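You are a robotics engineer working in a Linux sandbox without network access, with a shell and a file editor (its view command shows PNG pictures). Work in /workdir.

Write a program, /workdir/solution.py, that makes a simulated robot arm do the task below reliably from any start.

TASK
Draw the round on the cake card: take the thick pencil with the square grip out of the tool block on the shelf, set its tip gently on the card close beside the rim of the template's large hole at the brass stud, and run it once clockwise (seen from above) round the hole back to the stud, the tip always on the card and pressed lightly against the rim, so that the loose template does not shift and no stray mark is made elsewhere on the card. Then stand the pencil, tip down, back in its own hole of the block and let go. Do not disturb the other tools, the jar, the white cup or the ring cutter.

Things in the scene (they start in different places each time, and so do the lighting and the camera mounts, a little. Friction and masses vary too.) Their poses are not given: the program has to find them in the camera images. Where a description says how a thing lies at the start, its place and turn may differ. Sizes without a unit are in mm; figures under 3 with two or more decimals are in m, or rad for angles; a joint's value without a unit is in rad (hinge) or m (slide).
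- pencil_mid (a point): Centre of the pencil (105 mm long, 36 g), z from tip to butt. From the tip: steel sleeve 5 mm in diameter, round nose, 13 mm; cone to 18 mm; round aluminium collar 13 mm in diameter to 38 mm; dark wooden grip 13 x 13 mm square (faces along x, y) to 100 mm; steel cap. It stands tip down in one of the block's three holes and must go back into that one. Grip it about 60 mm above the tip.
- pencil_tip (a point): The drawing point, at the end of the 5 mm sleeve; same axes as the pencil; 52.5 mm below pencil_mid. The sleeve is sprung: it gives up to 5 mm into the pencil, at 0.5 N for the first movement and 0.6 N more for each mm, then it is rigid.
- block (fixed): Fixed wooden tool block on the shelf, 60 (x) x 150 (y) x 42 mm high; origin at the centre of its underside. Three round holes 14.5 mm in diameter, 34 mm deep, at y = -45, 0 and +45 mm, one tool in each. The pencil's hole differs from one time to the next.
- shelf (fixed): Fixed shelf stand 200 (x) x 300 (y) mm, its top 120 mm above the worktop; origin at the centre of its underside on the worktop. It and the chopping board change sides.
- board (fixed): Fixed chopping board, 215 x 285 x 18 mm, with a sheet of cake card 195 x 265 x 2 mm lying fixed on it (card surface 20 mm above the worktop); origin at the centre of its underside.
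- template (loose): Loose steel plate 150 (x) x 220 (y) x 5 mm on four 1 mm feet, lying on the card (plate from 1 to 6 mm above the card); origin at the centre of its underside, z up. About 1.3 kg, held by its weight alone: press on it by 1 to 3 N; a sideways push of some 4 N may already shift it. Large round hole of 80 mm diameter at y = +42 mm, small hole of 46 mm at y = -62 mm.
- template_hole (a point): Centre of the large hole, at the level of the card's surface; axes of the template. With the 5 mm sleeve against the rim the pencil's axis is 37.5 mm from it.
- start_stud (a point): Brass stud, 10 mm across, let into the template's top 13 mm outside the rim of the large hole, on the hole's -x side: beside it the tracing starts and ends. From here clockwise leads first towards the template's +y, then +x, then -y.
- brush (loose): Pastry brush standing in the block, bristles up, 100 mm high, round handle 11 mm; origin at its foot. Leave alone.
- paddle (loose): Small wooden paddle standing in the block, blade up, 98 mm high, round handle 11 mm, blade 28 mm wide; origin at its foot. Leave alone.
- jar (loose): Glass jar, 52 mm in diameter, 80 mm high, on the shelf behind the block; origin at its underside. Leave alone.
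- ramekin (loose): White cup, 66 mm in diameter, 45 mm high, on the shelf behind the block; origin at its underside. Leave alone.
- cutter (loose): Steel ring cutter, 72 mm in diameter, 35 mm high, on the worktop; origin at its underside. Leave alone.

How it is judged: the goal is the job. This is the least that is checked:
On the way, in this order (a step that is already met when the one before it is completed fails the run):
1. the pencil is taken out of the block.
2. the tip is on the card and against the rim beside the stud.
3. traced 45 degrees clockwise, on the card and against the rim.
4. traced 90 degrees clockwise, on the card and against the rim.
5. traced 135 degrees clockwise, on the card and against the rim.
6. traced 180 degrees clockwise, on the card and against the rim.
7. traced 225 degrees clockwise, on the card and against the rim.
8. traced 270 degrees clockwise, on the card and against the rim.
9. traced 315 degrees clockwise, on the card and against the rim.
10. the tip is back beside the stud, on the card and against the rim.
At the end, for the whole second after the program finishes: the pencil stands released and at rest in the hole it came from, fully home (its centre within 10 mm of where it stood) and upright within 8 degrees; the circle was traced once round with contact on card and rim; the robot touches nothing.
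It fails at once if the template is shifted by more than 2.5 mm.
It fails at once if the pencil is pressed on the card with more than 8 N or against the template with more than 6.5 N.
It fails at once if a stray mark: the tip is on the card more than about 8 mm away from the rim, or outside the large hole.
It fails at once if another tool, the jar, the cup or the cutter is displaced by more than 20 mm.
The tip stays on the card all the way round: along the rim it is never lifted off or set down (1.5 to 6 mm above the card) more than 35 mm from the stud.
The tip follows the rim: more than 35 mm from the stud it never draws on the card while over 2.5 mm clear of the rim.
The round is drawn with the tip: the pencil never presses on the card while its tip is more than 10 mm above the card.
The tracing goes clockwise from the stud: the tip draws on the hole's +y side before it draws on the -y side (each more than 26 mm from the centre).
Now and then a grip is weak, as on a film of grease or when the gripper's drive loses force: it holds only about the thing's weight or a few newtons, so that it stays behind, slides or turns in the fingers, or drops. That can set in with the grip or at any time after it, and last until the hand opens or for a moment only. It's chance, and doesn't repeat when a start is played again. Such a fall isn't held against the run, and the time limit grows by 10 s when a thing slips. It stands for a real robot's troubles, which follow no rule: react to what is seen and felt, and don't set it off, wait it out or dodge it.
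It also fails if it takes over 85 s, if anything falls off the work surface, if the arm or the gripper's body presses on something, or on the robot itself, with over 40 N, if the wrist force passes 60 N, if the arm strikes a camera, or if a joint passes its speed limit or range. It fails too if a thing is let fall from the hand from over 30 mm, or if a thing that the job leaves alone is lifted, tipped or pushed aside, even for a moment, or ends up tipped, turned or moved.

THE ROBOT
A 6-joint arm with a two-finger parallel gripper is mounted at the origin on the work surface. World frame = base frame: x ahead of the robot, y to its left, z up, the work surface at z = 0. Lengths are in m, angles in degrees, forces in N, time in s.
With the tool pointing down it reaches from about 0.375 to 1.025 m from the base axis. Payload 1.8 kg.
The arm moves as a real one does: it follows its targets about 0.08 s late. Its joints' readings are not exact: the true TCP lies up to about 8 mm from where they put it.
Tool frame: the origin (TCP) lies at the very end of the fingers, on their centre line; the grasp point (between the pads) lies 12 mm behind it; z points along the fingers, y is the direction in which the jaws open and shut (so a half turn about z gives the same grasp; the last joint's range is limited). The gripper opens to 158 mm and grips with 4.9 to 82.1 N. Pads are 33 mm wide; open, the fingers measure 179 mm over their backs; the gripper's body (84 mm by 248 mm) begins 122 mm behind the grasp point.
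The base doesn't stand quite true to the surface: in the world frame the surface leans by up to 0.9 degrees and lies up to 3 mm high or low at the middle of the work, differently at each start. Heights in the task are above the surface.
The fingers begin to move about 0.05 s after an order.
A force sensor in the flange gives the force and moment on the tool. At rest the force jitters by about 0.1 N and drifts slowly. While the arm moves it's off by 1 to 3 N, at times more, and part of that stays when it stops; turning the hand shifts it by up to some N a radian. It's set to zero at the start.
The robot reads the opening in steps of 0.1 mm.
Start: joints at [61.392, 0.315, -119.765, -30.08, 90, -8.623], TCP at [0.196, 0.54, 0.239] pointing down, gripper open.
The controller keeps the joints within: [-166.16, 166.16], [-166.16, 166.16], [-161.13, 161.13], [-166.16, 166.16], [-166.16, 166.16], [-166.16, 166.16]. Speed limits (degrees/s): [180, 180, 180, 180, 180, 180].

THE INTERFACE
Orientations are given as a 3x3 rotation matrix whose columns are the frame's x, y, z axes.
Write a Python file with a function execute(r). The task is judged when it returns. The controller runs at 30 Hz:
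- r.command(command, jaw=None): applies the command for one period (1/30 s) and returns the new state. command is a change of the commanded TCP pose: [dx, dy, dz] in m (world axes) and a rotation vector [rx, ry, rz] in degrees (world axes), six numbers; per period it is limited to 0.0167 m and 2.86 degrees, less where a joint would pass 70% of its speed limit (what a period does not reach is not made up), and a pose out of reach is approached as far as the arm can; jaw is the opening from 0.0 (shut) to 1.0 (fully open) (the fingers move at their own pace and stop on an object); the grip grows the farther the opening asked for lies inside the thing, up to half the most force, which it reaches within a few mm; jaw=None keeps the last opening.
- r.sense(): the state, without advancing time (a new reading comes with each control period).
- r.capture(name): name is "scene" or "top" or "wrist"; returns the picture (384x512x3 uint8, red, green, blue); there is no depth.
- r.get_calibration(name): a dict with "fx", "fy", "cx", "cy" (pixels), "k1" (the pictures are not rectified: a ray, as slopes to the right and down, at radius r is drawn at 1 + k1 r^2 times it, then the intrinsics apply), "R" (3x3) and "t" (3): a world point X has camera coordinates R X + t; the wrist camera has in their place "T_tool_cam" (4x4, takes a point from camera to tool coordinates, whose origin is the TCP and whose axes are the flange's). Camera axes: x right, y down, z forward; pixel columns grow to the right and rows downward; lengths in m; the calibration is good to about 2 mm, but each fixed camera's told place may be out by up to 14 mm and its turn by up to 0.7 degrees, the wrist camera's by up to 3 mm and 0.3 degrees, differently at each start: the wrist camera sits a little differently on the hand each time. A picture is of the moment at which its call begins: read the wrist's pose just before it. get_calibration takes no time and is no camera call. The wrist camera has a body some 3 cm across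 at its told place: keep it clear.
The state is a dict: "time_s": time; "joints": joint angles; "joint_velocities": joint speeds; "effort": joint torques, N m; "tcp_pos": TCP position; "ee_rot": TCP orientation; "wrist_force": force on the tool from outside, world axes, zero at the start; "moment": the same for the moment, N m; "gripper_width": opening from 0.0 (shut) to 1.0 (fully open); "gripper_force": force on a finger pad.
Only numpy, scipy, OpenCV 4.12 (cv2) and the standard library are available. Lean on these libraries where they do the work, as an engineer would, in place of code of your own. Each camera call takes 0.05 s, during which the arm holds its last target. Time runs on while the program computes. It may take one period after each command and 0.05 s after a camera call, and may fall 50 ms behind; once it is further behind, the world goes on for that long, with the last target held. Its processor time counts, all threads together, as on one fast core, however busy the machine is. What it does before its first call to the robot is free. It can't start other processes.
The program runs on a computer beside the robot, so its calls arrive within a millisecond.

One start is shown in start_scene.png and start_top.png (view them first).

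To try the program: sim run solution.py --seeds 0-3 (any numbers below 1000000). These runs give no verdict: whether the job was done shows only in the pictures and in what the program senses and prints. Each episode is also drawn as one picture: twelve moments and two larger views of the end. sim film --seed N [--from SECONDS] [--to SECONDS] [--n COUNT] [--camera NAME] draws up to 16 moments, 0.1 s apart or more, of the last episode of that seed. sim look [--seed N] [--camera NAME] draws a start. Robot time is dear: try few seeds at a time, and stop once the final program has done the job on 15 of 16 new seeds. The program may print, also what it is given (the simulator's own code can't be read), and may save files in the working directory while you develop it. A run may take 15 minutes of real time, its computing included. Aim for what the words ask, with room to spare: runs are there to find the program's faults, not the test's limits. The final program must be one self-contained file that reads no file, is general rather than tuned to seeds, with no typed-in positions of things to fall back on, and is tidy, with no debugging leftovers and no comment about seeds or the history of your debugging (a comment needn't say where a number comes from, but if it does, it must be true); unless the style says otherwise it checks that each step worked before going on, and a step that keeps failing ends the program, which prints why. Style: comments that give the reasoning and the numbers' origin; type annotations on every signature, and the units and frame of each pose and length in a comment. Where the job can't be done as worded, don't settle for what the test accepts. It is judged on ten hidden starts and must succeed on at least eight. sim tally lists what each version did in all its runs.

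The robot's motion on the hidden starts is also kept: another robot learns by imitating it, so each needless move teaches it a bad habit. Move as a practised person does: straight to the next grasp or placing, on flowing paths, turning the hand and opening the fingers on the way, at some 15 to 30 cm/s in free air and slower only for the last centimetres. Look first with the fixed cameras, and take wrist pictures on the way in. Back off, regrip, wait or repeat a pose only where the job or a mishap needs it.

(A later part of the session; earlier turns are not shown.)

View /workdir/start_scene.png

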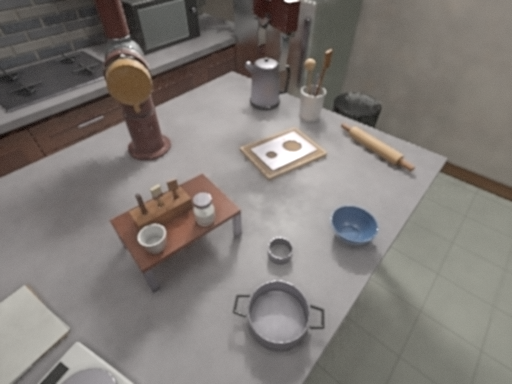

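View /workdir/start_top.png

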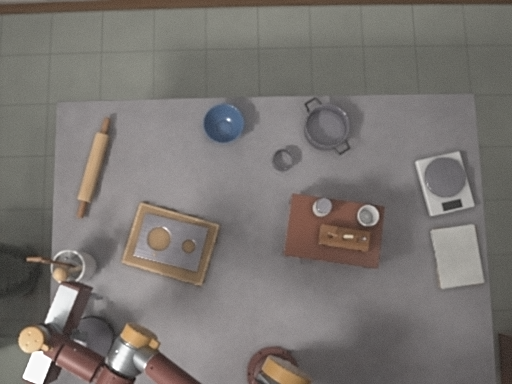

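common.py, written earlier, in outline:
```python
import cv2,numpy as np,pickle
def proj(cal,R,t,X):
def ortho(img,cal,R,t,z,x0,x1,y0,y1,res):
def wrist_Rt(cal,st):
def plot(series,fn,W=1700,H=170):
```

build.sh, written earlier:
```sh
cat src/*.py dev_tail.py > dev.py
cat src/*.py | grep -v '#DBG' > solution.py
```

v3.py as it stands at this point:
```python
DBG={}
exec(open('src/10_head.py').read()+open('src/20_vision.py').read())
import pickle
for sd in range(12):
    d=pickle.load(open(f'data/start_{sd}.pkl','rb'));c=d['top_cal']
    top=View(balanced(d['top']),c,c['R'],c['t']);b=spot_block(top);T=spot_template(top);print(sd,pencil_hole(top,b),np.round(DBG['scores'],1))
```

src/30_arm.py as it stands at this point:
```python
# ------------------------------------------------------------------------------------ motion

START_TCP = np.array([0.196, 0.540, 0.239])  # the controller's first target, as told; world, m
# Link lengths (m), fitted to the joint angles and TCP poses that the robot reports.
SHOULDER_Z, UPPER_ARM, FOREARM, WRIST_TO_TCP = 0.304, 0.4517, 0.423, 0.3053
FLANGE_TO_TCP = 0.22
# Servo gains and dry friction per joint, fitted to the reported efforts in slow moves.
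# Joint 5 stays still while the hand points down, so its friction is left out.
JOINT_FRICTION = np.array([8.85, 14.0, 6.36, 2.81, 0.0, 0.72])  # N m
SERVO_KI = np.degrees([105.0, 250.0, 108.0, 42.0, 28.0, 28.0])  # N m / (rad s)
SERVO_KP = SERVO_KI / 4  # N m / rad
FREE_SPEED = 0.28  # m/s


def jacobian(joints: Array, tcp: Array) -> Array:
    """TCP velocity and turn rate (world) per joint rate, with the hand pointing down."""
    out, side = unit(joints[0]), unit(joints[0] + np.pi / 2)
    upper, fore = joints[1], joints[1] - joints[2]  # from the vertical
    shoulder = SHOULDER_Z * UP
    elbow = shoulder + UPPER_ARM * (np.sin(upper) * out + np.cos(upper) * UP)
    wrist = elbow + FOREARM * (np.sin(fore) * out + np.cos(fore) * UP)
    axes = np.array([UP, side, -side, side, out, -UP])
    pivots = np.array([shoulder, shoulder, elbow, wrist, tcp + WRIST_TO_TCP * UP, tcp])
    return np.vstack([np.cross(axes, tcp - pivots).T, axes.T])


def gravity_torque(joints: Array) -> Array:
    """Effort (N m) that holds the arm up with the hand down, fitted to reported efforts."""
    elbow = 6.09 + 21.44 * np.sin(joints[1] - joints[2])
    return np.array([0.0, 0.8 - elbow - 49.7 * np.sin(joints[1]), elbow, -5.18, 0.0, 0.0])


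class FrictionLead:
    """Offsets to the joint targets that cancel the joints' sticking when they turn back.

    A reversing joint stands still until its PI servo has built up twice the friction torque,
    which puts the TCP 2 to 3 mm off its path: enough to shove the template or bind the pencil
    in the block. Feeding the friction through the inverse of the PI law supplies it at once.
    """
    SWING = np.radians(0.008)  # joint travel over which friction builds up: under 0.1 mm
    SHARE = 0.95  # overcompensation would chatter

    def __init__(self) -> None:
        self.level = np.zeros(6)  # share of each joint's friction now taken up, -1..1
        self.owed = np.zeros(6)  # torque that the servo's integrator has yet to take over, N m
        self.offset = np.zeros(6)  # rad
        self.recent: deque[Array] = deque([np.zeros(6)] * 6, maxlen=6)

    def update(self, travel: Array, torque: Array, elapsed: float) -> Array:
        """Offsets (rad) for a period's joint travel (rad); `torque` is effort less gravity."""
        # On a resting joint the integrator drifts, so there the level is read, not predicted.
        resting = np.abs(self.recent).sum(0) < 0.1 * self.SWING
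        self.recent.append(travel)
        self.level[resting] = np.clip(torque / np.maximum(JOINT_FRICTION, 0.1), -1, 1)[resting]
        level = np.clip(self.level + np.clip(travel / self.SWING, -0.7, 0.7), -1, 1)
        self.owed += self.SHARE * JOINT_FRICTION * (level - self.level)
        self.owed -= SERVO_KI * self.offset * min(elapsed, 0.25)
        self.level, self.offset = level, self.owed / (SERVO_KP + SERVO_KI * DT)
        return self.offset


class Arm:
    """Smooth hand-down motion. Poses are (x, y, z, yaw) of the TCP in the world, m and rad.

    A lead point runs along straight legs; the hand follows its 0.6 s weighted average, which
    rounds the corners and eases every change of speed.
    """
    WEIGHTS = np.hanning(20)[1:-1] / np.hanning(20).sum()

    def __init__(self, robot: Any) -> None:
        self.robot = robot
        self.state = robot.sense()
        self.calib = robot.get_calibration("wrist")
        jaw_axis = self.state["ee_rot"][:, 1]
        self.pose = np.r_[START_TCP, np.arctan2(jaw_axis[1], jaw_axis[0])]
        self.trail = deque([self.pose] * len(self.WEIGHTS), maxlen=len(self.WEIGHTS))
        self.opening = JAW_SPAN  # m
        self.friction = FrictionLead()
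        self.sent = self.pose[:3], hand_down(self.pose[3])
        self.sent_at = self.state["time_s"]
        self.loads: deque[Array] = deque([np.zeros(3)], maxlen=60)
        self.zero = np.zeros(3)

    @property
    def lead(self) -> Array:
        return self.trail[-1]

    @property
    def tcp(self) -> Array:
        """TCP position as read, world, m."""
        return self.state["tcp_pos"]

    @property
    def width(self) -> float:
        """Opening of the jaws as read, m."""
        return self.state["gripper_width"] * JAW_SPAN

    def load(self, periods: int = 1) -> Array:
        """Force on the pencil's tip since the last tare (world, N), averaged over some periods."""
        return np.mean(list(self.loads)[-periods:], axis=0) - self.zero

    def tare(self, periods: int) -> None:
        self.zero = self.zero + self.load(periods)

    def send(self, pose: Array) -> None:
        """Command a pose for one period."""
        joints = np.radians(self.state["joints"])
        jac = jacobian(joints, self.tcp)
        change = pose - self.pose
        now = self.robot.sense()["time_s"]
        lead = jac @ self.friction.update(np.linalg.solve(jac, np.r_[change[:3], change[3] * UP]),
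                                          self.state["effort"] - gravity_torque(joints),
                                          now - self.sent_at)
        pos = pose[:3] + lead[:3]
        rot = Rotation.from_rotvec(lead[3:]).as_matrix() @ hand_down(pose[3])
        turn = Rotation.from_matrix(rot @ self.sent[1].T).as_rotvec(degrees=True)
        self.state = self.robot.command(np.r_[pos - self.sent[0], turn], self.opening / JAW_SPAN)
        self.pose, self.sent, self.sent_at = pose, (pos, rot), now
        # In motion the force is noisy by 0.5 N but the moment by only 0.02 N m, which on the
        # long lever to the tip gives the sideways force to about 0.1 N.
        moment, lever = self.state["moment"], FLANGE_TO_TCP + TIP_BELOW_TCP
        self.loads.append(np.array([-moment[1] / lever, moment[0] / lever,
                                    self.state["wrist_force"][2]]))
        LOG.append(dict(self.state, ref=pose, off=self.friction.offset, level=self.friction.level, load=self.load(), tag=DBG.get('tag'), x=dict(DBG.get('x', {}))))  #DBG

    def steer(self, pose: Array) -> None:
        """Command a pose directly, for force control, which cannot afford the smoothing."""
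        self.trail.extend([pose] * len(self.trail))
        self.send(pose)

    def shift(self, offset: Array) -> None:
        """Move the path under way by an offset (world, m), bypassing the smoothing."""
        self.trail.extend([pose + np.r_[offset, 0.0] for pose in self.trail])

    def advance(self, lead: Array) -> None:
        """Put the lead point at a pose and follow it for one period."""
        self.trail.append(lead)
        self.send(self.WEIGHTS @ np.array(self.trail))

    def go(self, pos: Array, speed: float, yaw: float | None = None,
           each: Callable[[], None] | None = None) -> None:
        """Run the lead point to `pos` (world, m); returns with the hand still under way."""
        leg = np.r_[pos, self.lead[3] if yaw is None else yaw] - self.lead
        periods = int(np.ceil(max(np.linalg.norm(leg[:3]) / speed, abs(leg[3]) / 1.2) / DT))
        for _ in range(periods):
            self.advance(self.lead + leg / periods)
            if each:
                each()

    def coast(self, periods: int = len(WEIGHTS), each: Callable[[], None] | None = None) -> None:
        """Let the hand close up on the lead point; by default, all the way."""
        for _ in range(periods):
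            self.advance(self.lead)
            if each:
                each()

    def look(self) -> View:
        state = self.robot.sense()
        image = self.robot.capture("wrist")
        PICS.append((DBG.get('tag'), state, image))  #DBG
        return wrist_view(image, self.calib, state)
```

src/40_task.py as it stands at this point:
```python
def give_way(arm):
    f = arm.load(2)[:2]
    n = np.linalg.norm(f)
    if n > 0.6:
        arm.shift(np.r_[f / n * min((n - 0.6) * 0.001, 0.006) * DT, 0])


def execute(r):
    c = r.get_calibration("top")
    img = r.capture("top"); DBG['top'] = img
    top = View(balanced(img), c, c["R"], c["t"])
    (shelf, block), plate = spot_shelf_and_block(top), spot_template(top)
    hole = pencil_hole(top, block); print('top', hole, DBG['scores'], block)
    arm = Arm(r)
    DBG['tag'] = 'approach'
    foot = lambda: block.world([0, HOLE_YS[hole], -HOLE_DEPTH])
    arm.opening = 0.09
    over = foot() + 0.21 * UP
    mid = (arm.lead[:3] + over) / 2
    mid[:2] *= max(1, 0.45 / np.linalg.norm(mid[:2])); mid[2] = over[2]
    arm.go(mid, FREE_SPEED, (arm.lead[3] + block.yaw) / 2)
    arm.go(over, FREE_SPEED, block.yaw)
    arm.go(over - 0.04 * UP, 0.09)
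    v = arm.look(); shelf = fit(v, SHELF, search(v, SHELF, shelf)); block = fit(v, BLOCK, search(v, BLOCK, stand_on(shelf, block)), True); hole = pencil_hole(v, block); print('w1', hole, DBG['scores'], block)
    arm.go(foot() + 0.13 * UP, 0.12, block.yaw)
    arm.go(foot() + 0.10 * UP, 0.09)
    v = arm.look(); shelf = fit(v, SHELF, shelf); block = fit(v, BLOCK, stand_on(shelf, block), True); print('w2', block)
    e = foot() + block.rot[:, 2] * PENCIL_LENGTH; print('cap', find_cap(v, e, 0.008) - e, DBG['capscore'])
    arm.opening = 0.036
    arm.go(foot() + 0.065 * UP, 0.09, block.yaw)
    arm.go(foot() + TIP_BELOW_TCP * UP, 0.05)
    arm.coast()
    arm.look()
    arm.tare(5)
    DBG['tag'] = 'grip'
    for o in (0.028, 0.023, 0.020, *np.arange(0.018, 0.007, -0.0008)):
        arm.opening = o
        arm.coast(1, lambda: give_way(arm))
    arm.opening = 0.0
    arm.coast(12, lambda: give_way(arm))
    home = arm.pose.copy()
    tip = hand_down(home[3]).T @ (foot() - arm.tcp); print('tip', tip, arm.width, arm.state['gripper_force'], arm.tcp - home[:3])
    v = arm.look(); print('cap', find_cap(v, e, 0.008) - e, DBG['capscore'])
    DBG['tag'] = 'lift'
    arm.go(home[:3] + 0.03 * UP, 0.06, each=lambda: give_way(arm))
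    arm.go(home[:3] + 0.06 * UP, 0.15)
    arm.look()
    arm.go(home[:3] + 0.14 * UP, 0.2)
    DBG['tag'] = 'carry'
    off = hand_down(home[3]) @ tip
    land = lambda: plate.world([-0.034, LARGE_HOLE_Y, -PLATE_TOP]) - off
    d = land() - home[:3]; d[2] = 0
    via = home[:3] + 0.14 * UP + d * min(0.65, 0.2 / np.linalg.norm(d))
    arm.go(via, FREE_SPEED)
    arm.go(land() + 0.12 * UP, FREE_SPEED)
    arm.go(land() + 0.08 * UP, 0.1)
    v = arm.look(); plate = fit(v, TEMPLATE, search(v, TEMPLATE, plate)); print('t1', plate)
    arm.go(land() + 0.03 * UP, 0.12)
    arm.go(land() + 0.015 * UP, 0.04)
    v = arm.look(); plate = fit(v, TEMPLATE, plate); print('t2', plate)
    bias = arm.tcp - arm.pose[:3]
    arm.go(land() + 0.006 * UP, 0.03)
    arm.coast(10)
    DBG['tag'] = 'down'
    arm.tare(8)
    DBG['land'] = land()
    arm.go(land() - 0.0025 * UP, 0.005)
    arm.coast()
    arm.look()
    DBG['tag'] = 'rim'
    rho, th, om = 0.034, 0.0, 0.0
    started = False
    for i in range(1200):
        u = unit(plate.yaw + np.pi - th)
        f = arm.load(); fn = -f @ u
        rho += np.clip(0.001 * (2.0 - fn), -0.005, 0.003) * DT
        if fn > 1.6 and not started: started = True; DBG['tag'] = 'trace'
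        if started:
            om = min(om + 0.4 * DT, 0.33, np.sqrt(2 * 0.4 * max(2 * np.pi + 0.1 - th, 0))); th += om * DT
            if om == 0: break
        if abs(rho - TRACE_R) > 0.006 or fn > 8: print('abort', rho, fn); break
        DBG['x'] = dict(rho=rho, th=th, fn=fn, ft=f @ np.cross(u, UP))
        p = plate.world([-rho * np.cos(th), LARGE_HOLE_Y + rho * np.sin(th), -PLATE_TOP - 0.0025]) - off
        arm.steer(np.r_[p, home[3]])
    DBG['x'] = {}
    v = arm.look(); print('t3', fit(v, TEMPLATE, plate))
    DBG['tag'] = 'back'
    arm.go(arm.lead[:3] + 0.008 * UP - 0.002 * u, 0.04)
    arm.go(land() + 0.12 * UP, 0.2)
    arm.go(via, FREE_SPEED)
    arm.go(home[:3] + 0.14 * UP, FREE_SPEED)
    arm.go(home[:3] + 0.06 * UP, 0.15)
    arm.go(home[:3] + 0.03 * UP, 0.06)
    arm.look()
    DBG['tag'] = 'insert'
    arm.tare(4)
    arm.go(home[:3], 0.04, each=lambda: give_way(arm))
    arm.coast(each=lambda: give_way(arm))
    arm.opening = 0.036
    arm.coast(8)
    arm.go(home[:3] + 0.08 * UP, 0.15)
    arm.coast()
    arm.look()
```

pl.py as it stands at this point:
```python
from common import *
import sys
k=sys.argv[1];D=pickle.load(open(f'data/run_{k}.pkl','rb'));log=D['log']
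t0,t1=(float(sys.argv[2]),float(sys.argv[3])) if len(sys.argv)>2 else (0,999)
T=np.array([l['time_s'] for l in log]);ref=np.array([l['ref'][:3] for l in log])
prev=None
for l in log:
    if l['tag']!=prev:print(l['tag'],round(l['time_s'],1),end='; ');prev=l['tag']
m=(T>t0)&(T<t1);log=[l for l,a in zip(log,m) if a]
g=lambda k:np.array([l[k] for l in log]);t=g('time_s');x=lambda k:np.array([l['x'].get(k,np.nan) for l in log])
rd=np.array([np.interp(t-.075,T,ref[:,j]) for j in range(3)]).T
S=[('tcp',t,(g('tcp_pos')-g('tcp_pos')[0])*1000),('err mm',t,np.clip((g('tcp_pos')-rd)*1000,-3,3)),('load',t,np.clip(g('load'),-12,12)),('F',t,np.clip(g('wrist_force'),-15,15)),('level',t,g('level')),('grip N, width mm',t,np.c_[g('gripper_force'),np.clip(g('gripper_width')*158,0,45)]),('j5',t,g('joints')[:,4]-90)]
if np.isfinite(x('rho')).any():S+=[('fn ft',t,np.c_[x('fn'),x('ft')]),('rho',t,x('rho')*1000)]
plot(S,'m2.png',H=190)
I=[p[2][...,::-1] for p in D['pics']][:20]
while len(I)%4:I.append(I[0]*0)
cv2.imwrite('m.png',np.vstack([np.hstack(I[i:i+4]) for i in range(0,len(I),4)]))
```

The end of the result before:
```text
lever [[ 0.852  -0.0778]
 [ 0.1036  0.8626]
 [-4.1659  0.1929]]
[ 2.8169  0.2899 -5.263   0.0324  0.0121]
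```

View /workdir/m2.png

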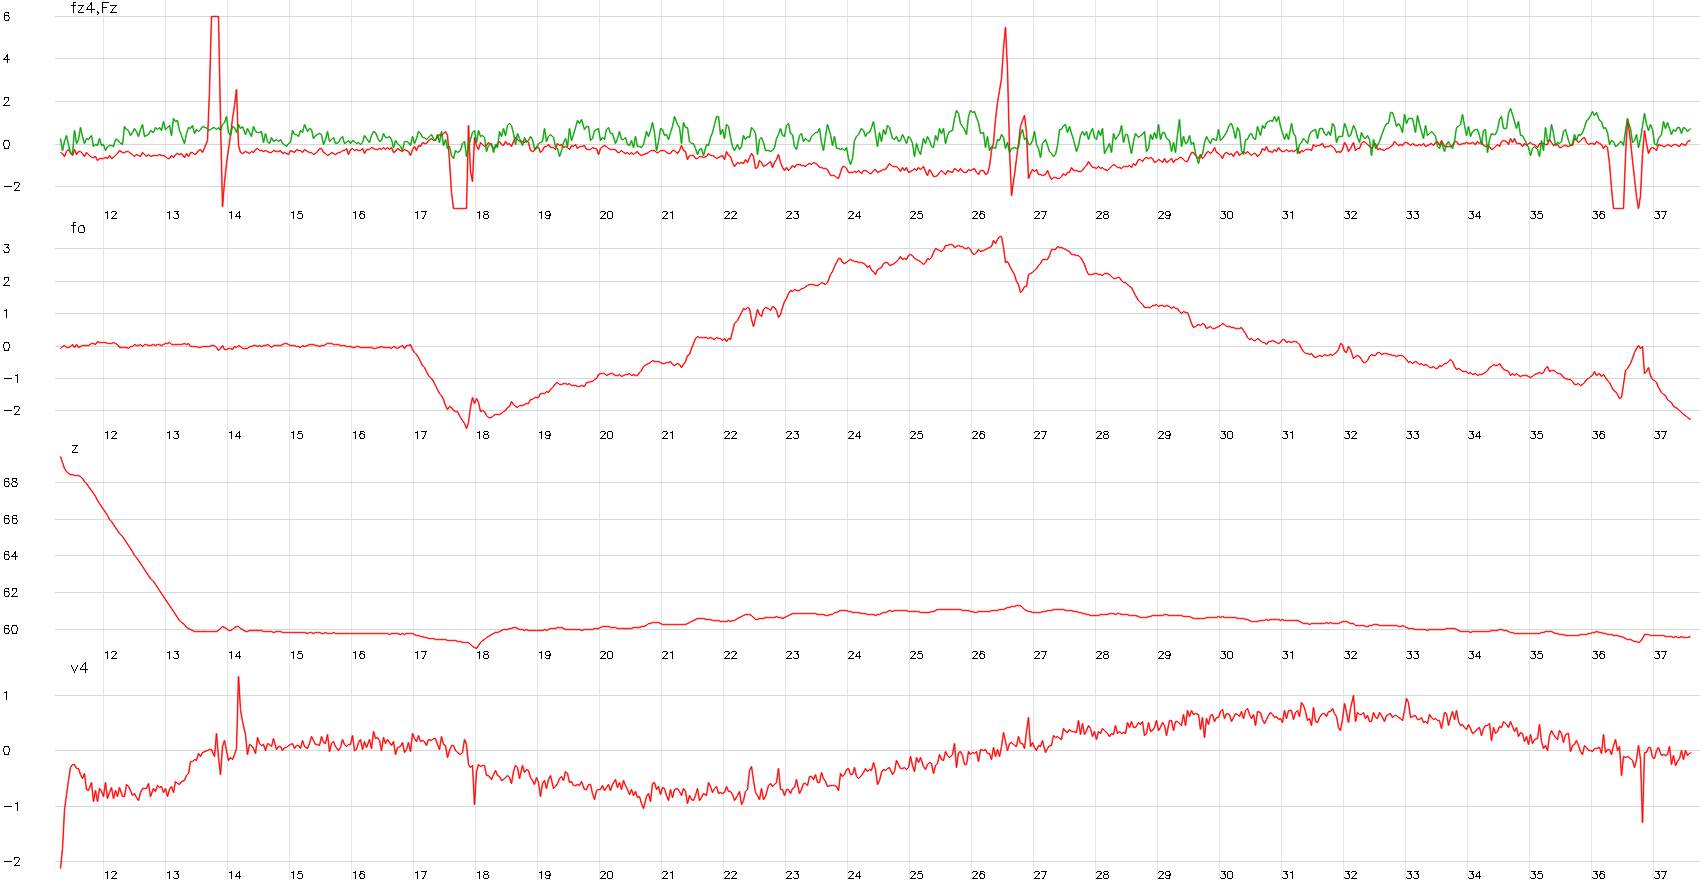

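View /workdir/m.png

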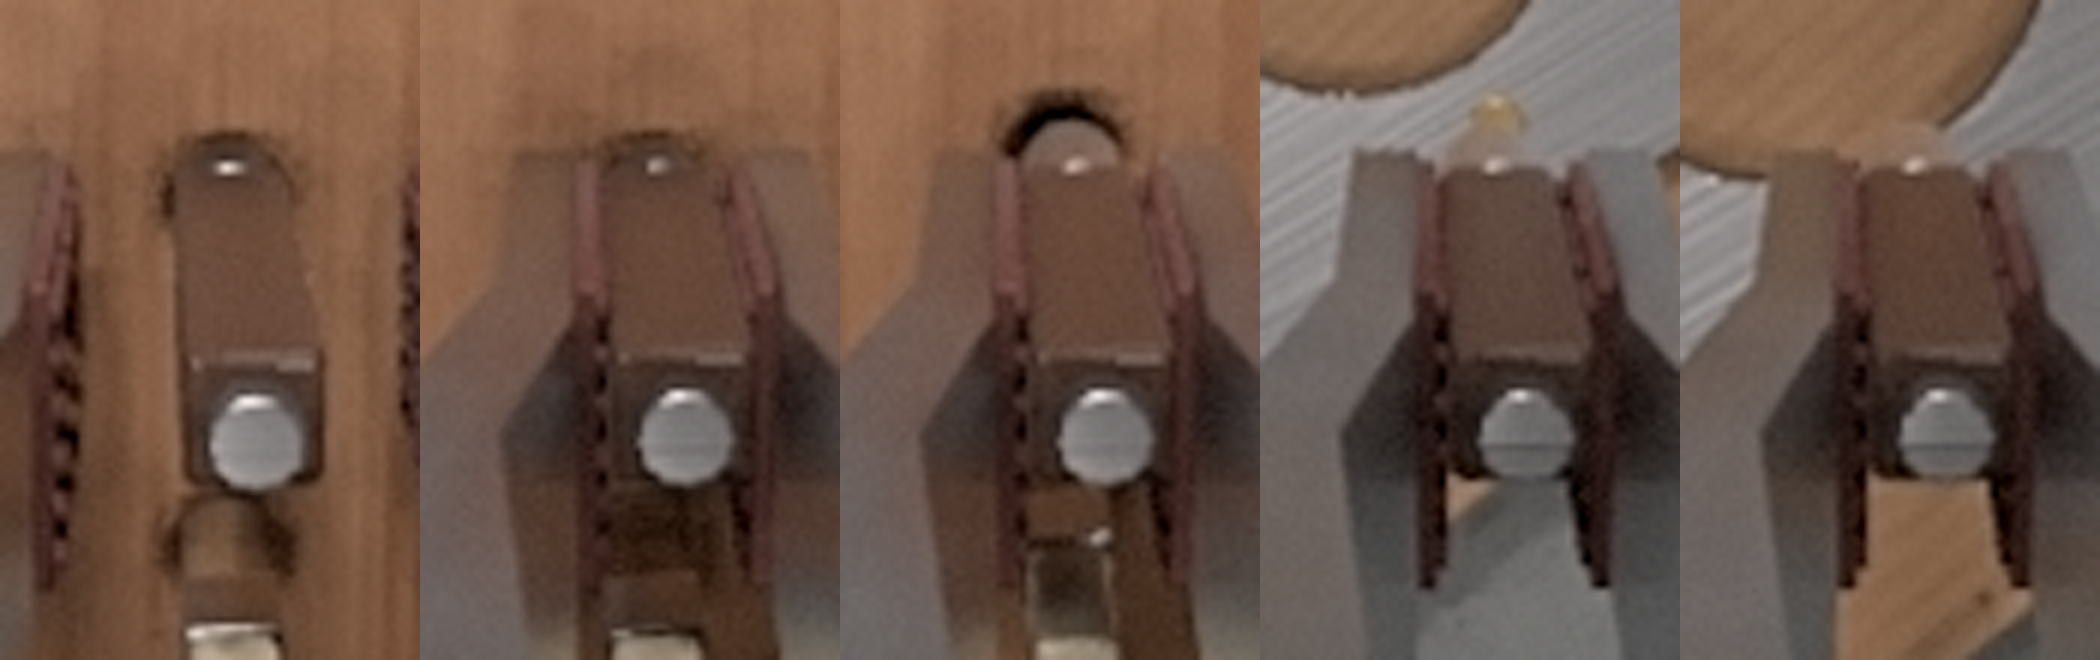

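```bash
cd /workdir; cat > v6.py <<'E'
DBG={}
exec(open('src/10_head.py').read()+open('src/20_vision.py').read())
from common import plot
import pickle
np.set_printoptions(precision=0,suppress=True,linewidth=200)
D=pickle.load(open('data/run_81232_1.pkl','rb'));c=D['topcal']
top=View(balanced(D['dbg']['top']),c,c['R'],c['t']);sh,b=spot_shelf_and_block(top);T=spot_template(top)
v=wrist_view(D['pics'][1][2],D['cal'],D['pics'][1][1])
S=fit(v,SHELF,search(v,SHELF,sh));B=fit(v,BLOCK,search(v,BLOCK,stand_on(S,b)),True)
v2=wrist_view(D['pics'][6][2],D['cal'],D['pics'][6][1]);T=fit(v2,TEMPLATE,search(v2,TEMPLATE,T))
steps=np.arange(-4,4.1,.5);print(' '*22,steps*10)
for v,shape,pose in((v,SHELF,S),(v,BLOCK,B),(v2,TEMPLATE,T)):
    P,N=shape.outline;px=v.project(pose.world(P));al=v.project(pose.world(P+1e-3*np.cross(UP,N)))-px
    ac=al[:,::-1]*[-1,1]/np.linalg.norm(al,axis=1,keepdims=True)
    col,seen=v.sample(px[:,None]+steps[:,None]*ac[:,None]);ok=seen.all(1)
    outer=(abs(abs(P[:,:2])-shape.half)<1e-6).any(1)
    for nm,m in [(str(n),outer&(N@n>.999)) for n in ([1,0,0],[-1,0,0],[0,1,0],[0,-1,0])]+[('holes',~outer)]:
        m=m&ok
        if m.sum()>3:
            print(f'{shape.name:9s}{nm:11s} Y',np.median(col[m]@[.3,.59,.11],0));print(' '*20,'C',np.median(shape.feature(col[m]),0)*(100 if shape is TEMPLATE else 1))
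E
python3 v6.py
```

```text
                       [-40. -35. -30. -25. -20. -15. -10.  -5.   0.   5.  10.  15.  20.  25.  30.  35.  40.]
shelf    [1, 0, 0]   Y [119. 118. 117. 118. 119. 118. 118. 117. 117. 121. 125. 128. 128. 127. 127. 128. 127.]
                     C [12. 11. 11. 10.  8.  8.  8.  8.  7.  7.  8.  7.  5.  5.  4.  3.  2.]
shelf    [-1, 0, 0]  Y [ 92.  92.  92.  92.  90.  86.  88.  95. 107. 119. 128. 130. 130. 129. 130. 129. 129.]
                     C [26. 26. 25. 24. 22. 21. 19. 16. 14. 11.  9.  7.  5.  4.  3.  2.  2.]
shelf    [0, 1, 0]   Y [ 99.  98.  98.  99. 103. 108. 111. 119. 126. 131. 132. 132. 132. 132. 131. 131. 131.]
                     C [29. 29. 28. 27. 25. 23. 21. 18. 15. 12. 10.  7.  5.  4.  3.  2.  1.]
block    [1, 0, 0]   Y [111. 112. 114. 115. 114. 113. 108. 101.  92.  83.  77.  74.  73.  75.  75.  76.  77.]
                     C [ 7.  7.  7.  7.  6.  6.  5.  4.  4.  3.  2.  1.  0. -0. -1. -1. -1.]
block    [-1, 0, 0]  Y [112. 112. 113. 113. 112. 110. 106. 103.  98.  94.  90.  87.  87.  88.  88.  88.  89.]
                     C [ 7.  7.  7.  7.  6.  6.  5.  4.  3.  2.  2.  1. -0. -1. -1. -1. -2.]
block    [0, 1, 0]   Y [119. 119. 120. 120. 121. 121. 119. 119. 119. 118. 119. 120. 122. 129. 133. 138. 142.]
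                     C [8. 8. 8. 8. 8. 8. 7. 7. 7. 7. 6. 6. 6. 5. 4. 4. 3.]
block    [0, -1, 0]  Y [106. 106. 107. 108. 110. 108. 104.  90.  65.  52.  50.  49.  50.  51.  51.  52.  53.]
                     C [ 7.  7.  6.  6.  5.  5.  4.  4.  3.  2.  1.  0. -0. -1. -1. -1. -1.]
template [1, 0, 0]   Y [131. 134. 135. 136. 137. 137. 139. 135. 126. 108.  93.  90.  93.  96.  97.  98. 100.]
                     C [ -0.  -1.  -1.  -2.  -4.  -5.  -7. -10. -14. -21. -27. -31. -34. -36. -37. -39. -39.]
template [-1, 0, 0]  Y [129. 132. 132. 131. 132. 131. 127. 115.  96.  73.  57.  56.  58.  61.  66.  68.  69.]
                     C [ -0.  -0.  -1.  -1.  -2.  -4.  -6.  -9. -14. -22. -30. -36. -38. -40. -40. -41. -43.]
template [0, 1, 0]   Y [151. 151. 151. 152. 152. 154. 151. 140. 123.  97.  78.  74.  79.  84.  90.  97. 101.]
                     C [ -0.  -1.  -1.  -2.  -3.  -4.  -6.  -9. -14. -21. -30. -35. -37. -38. -39. -39. -39.]
template [0, -1, 0]  Y [115. 115. 115. 115. 115. 115. 115. 114. 110. 101.  95.  94.  94.  97. 101. 103. 104.]
                     C [ -0.  -1.  -2.  -3.  -4.  -7.  -9. -12. -17. -22. -27. -31. -34. -36. -37. -38. -39.]
template holes       Y [127. 127. 128. 130. 132. 131. 124. 110.  90.  68.  52.  51.  50.  54.  59.  69.  79.]
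                     C [ -0.  -1.  -1.  -2.  -2.  -4.  -5.  -9. -15. -23. -31. -36. -39. -40. -40. -40. -40.]
```

```bash
cd /workdir; python3 - <<'E'
s=open('src/30_arm.py').read()
s=s.replace("FLANGE_TO_TCP = 0.22\n","WRIST_LINK = 0.200  # from joint 4 out to the hand's axis\nSENSOR_TO_TIP = 0.32  # ratio of moment to force, measured against the rim\n")
s=s.replace("FLANGE_TO_TCP + TIP_BELOW_TCP","SENSOR_TO_TIP")
s=s.replace("deque([np.zeros(6)] * 6, maxlen=6)","deque([np.zeros(6)] * 12, maxlen=12)")
s=s.replace("np.abs(self.recent).sum(0) < 0.1","np.abs(self.recent)[-6:].sum(0) < 0.1")
s=s.replace('''    def update(self, travel''','''    def sliding(self, joint: int) -> bool:
        """Whether a joint has been turning one way for long enough to bear its full friction."""
        travel = np.array(self.recent)[:, joint] * self.level[joint]
        return bool(travel.min() > 0 and travel.sum() > 5 * self.SWING)

    def update(self, travel''')
s=s.replace('''        LOG.append(''','''        # The sensor's vertical force has no such lever and wanders by 0.6 N. Joint 4 carries
        # that force on 0.2 m, and while it turns steadily its effort gives it to about 0.1 N.
        torque = (self.state["effort"][3] - JOINT_FRICTION[3] * self.friction.level[3]
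                  - 0.022 * self.state["joint_velocities"][3]  # fitted drag, N m per degree/s
                  - (WRIST_TO_TCP + TIP_BELOW_TCP) * self.loads[-1] @ unit(joints[0]))
        self.lifts.append(torque / WRIST_LINK)
        LOG.append(''').replace("load=self.load(),","load=self.load(), lift=self.lifts[-1], slide=self.friction.sliding(3),")
s=s.replace("        self.zero = np.zeros(3)\n","        self.zero = np.zeros(3)\n        self.lifts: deque[float] = deque([0.0], maxlen=60)\n        self.lift_zero = 0.0\n")
s=s.replace('''    def tare(self, periods: int) -> None:
        self.zero = self.zero + self.load(periods)
''','''    def press(self, periods: int = 2) -> float:
        """Upward force on the tip since the last tare (N); valid while joint 4 is sliding."""
        return float(np.mean(list(self.lifts)[-periods:])) - self.lift_zero

    def tare(self, periods: int) -> None:
        self.zero = self.zero + self.load(periods)
        self.lift_zero += self.press(periods)
''')
open('src/30_arm.py','w').write(s)
s=open('src/40_task.py').read()
a=s.index("    bias = arm.tcp");b=s.index("    DBG['x'] = {}")
s=s[:a]+'''    DBG['tag'] = 'down'
    DBG['land'] = land(); DBG['tip'] = tip; DBG['hole'] = hole
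    tared = False; sp = 0.04
    for i in range(300):
        h = arm.pose[2] - land()[2]
        if not tared and h < 0.004:
            arm.tare(8); tared = True
        sp = min(np.clip(3 * (h - 0.007), 0.008, 0.05), sp + 0.005)
        if tared:
            if arm.press() > 1.6 or arm.load(3)[2] > 4 or h < -0.012: break
            sp = min(sp, 0.006 * (2.0 - arm.press()))
        p = arm.pose.copy(); p[:2] += 0.15 * (land()[:2] - p[:2]); p[2] -= sp * DT
        arm.steer(p)
    depth = land()[2] - arm.pose[2]
    print('touch', land()[2] - (arm.tcp[2] + (arm.press() - 0.5) / 600), depth, arm.press())
    DBG['touch'] = float(arm.tcp[2] + (arm.press() - 0.5) / 600)
    DBG['tag'] = 'rim'
    rho, th, om, drift = 0.033, 0.0, 0.0, 0.0
    started = False
    for i in range(1200):
        u = unit(plate.yaw + np.pi - th)
        f = arm.load(); fn = -f @ u
        rho += (np.clip(0.002 * (2.0 - fn), -0.006, 0.004) + drift) * DT
        if fn > 1.6 and not started: started = True; DBG['tag'] = 'trace'
        if started:
            drift += 0.0015 * np.clip(2.0 - fn, -1, 1) * DT
            om = min(om + 0.4 * DT, 0.36, np.sqrt(2 * 0.4 * max(2 * np.pi + 0.1 - th, 0))); th += om * DT
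            if om == 0: break
        if arm.friction.sliding(3):
            depth += 0.0012 * np.clip(1.9 - arm.press(), -1, 1) * DT
        if abs(rho - TRACE_R) > 0.007 or fn > 8: print('abort', rho, fn); break
        DBG['x'] = dict(rho=rho, th=th, fn=fn, ft=f @ np.cross(u, UP), depth=depth, press=arm.press() if arm.friction.sliding(3) else np.nan)
        p = plate.world([-rho * np.cos(th), LARGE_HOLE_Y + rho * np.sin(th), -PLATE_TOP - depth]) - off
        arm.steer(np.r_[p, home[3]])
'''+s[b:]
s=s.replace("-0.034, LARGE","-0.033, LARGE")
open('src/40_task.py','w').write(s)
s=open('pl.py').read()
s=s.replace("('rho',t,x('rho')*1000)]","('rho',t,x('rho')*1000),('press',t,x('press')),('depth',t,x('depth')*1000)]").replace(",('j5',t,g('joints')[:,4]-90)","").replace("('tcp',t,(g('tcp_pos')-g('tcp_pos')[0])*1000),","").replace("('F',t,np.clip(g('wrist_force'),-15,15)),","('lift',t,np.clip(g('lift')-np.median(g('lift')),-4,4)),")
open('pl.py','w').write(s)
E
sh build.sh; sim run dev.py --seeds 0-3; python3 pl.py 81232_2 4 99
```

View /workdir/m2.png

```text
seed 0: ran (43.11 s, 0.42 s of it while the program computed)
  peaks (forces smoothed over 0.04 s; joint_speed as a share of its limit): {'wrist_N': 3.48, 'joint_speed': 0.26}
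  printed:
    top 2 [np.float32(16.091406), np.float32(17.390945), np.float32(10.1271515)] Pose(pos=array([0.476, 0.202, 0.162]), yaw=np.float64(0.05235987755982989), lean=(0.0, 0.0))
    w1 2 [np.float32(8.82217), np.float32(18.771233), np.float32(0.75335693)] Pose(pos=array([0.4659, 0.1942, 0.1587]), yaw=np.float64(0.07341225404038676), lean=(np.float64(-0.003158384899716454), np.float64(-6.839239315485942e-05)))
    w2 Pose(pos=array([0.4658, 0.1948, 0.1588]), yaw=np.float64(0.07433332351659296), lean=(np.float64(-0.0026638339872165906), np.float64(-0.0006271759109103984)))
    cap [0.0007 0.0015 0.    ] 0.9167309403419495
    tip [-0.0006 -0.0005  0.0476] 0.01278971370661262 40.9493887424469 [ 0.0005  0.0006 -0.0004]
    cap [0.0012 0.0023 0.    ] 0.9068349003791809
    t1 Pose(pos=array([ 0.5014, -0.3129,  0.0217]), yaw=np.float64(2.194807425507541), lean=(np.float64(0.004991095326657238), np.float64(-0.016411672198252045)))
    t2 Pose(pos=array([ 0.5016, -0.3123,  0.0217]), yaw=np.float64(2.1947925434796463), lean=(np.float64(0.0029550486400045342), np.float64(-0.016676734844855812)))
    touch 0.004081715290790121 0.006058269974790961 1.6654450880726515
    t3 Pose(pos=array([ 0.5017, -0.3121,  0.0218]), yaw=np.float64(2.1945519308826604), lean=(np.float64(0.0031563427165495956), np.float64(-0.015242786733562512)))
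    LOG 81232_2
seed 1: ran (44.93 s, 0.38 s of it while the program computed)
  peaks (forces smoothed over 0.04 s; joint_speed as a share of its limit): {'wrist_N': 4.35, 'joint_speed': 0.22}
  printed:
    top 2 [np.float32(15.326088), np.float32(17.615646), np.float32(6.0413055)] Pose(pos=array([ 0.428, -0.298,  0.162]), yaw=np.float64(-0.2617993877991494), lean=(0.0, 0.0))
    w1 2 [np.float32(14.356194), np.float32(20.942875), np.float32(3.8339539)] Pose(pos=array([ 0.4358, -0.3257,  0.156 ]), yaw=np.float64(-0.24602348743813587), lean=(np.float64(-0.008184973506926778), np.float64(-0.0021633396083008847)))
    w2 Pose(pos=array([ 0.4352, -0.3255,  0.1559]), yaw=np.float64(-0.2413752418362689), lean=(np.float64(0.0020022413972552717), np.float64(0.010132097019504868)))
    cap [0.0015 0.0022 0.    ] 0.8906474709510803
    tip [-0.0007 -0.0013  0.0477] 0.01278971370661262 40.60689025791362 [ 0.001   0.0005 -0.0003]
    cap [-0.0022  0.0032  0.    ] 0.8581252694129944
    t1 Pose(pos=array([0.6012, 0.3254, 0.0193]), yaw=np.float64(0.35336720133942634), lean=(np.float64(0.004049981953521305), np.float64(0.004923090832024212)))
    t2 Pose(pos=array([0.6006, 0.3258, 0.0195]), yaw=np.float64(0.3533144983307261), lean=(np.float64(0.004609620341843065), np.float64(0.007395878542021983)))
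    touch 0.0030170242622025306 0.0049964088738596035 1.676567796300148
    t3 Pose(pos=array([0.6005, 0.326 , 0.0194]), yaw=np.float64(0.3539166656709423), lean=(np.float64(0.005620640348204802), np.float64(0.0026945247067320845)))
    LOG 92205_0
seed 2: ran (40.63 s, 0.41 s of it while the program computed)
  peaks (forces smoothed over 0.04 s; joint_speed as a share of its limit): {'wrist_N': 4.73, 'joint_speed': 0.24}
  printed:
    top 1 [np.float32(16.10516), np.float32(9.67971), np.float32(16.044472)] Pose(pos=array([0.61 , 0.218, 0.162]), yaw=np.float64(0.2617993877991494), lean=(0.0, 0.0))
    w1 1 [np.float32(15.346912), np.float32(1.685791), np.float32(22.219025)] Pose(pos=array([0.5953, 0.2112, 0.1552]), yaw=np.float64(0.26928078319071636), lean=(np.float64(0.002089076790663908), np.float64(0.003200071511540729)))
    w2 Pose(pos=array([0.5946, 0.211 , 0.1549]), yaw=np.float64(0.2683187756596845), lean=(np.float64(0.003141160716918327), np.float64(0.0010674427174044913)))
    cap [-0.0005  0.0005  0.    ] 0.777249813079834
    tip [-0.0003 -0.0004  0.0474] 0.01278971370661262 40.685500863182824 [ 0.0003  0.0004 -0.0006]
    cap [0.0012 0.0003 0.    ] 0.8422399759292603
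    t1 Pose(pos=array([ 0.5248, -0.1702,  0.0172]), yaw=np.float64(-0.2325658836450854), lean=(np.float64(-0.0018653023179835998), np.float64(0.0025348905665683553)))
    t2 Pose(pos=array([ 0.5243, -0.1691,  0.0175]), yaw=np.float64(-0.23286938799642215), lean=(np.float64(0.004578075501853066), np.float64(0.0033222300118650777)))
    touch 0.0007184057950001752 0.0025400231294587586 1.6381776625368154
    t3 Pose(pos=array([ 0.5243, -0.169 ,  0.0179]), yaw=np.float64(-0.23291138617013837), lean=(np.float64(0.008048947980574083), np.float64(0.004971912905692883)))
    LOG 7019_0
seed 3: ran (43.66 s, 0.47 s of it while the program computed)
  peaks (forces smoothed over 0.04 s; joint_speed as a share of its limit): {'wrist_N': 3.74, 'joint_speed': 0.23}
  printed:
    top 1 [np.float32(14.888367), np.float32(5.6088257), np.float32(14.426792)] Pose(pos=array([ 0.466, -0.252,  0.162]), yaw=np.float64(-0.15707963267948966), lean=(0.0, 0.0))
    w1 1 [np.float32(18.247066), np.float32(2.346222), np.float32(16.377922)] Pose(pos=array([ 0.4635, -0.2395,  0.1522]), yaw=np.float64(-0.11898678218574033), lean=(np.float64(0.004284420747081041), np.float64(-0.0009021691122278623)))
    w2 Pose(pos=array([ 0.4637, -0.2392,  0.1515]), yaw=np.float64(-0.11936287671232397), lean=(np.float64(0.0029674494724726943), np.float64(-0.004646537339423682)))
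    cap [0.0002 0.     0.    ] 0.8923207521438599
    tip [-0.0005 -0.0006  0.0476] 0.01278971370661262 41.0497123003006 [ 0.0006  0.0004 -0.0004]
    cap [0.001  0.0003 0.    ] 0.8483527898788452
    t1 Pose(pos=array([0.4556, 0.3196, 0.0195]), yaw=np.float64(0.06266192003971464), lean=(np.float64(-0.011715840638863502), np.float64(0.00043521799116507157)))
    t2 Pose(pos=array([0.456 , 0.3199, 0.0199]), yaw=np.float64(0.06399252411077079), lean=(np.float64(-0.009176150841870692), np.float64(0.004017995329606734)))
    touch 0.0023350582227908423 0.004181493302390038 1.6236349561268284
    t3 Pose(pos=array([0.4561, 0.3201, 0.0202]), yaw=np.float64(0.06334808967210893), lean=(np.float64(-0.011425913254130542), np.float64(0.0028898218635469335)))
    LOG 44780_0
seed 0 drawn, picture: /workdir/pics/film_20_0.png
seed 1 drawn, picture: /workdir/pics/film_20_1.png
seed 2 drawn, picture: /workdir/pics/film_20_2.png
seed 3 drawn, picture: /workdir/pics/film_20_3.png
4 run
approach 0.5; grip 4.7; lift 5.8; carry 6.9; down 10.6; rim 13.3; trace 16.1; back 34.7; insert 38.9;
```

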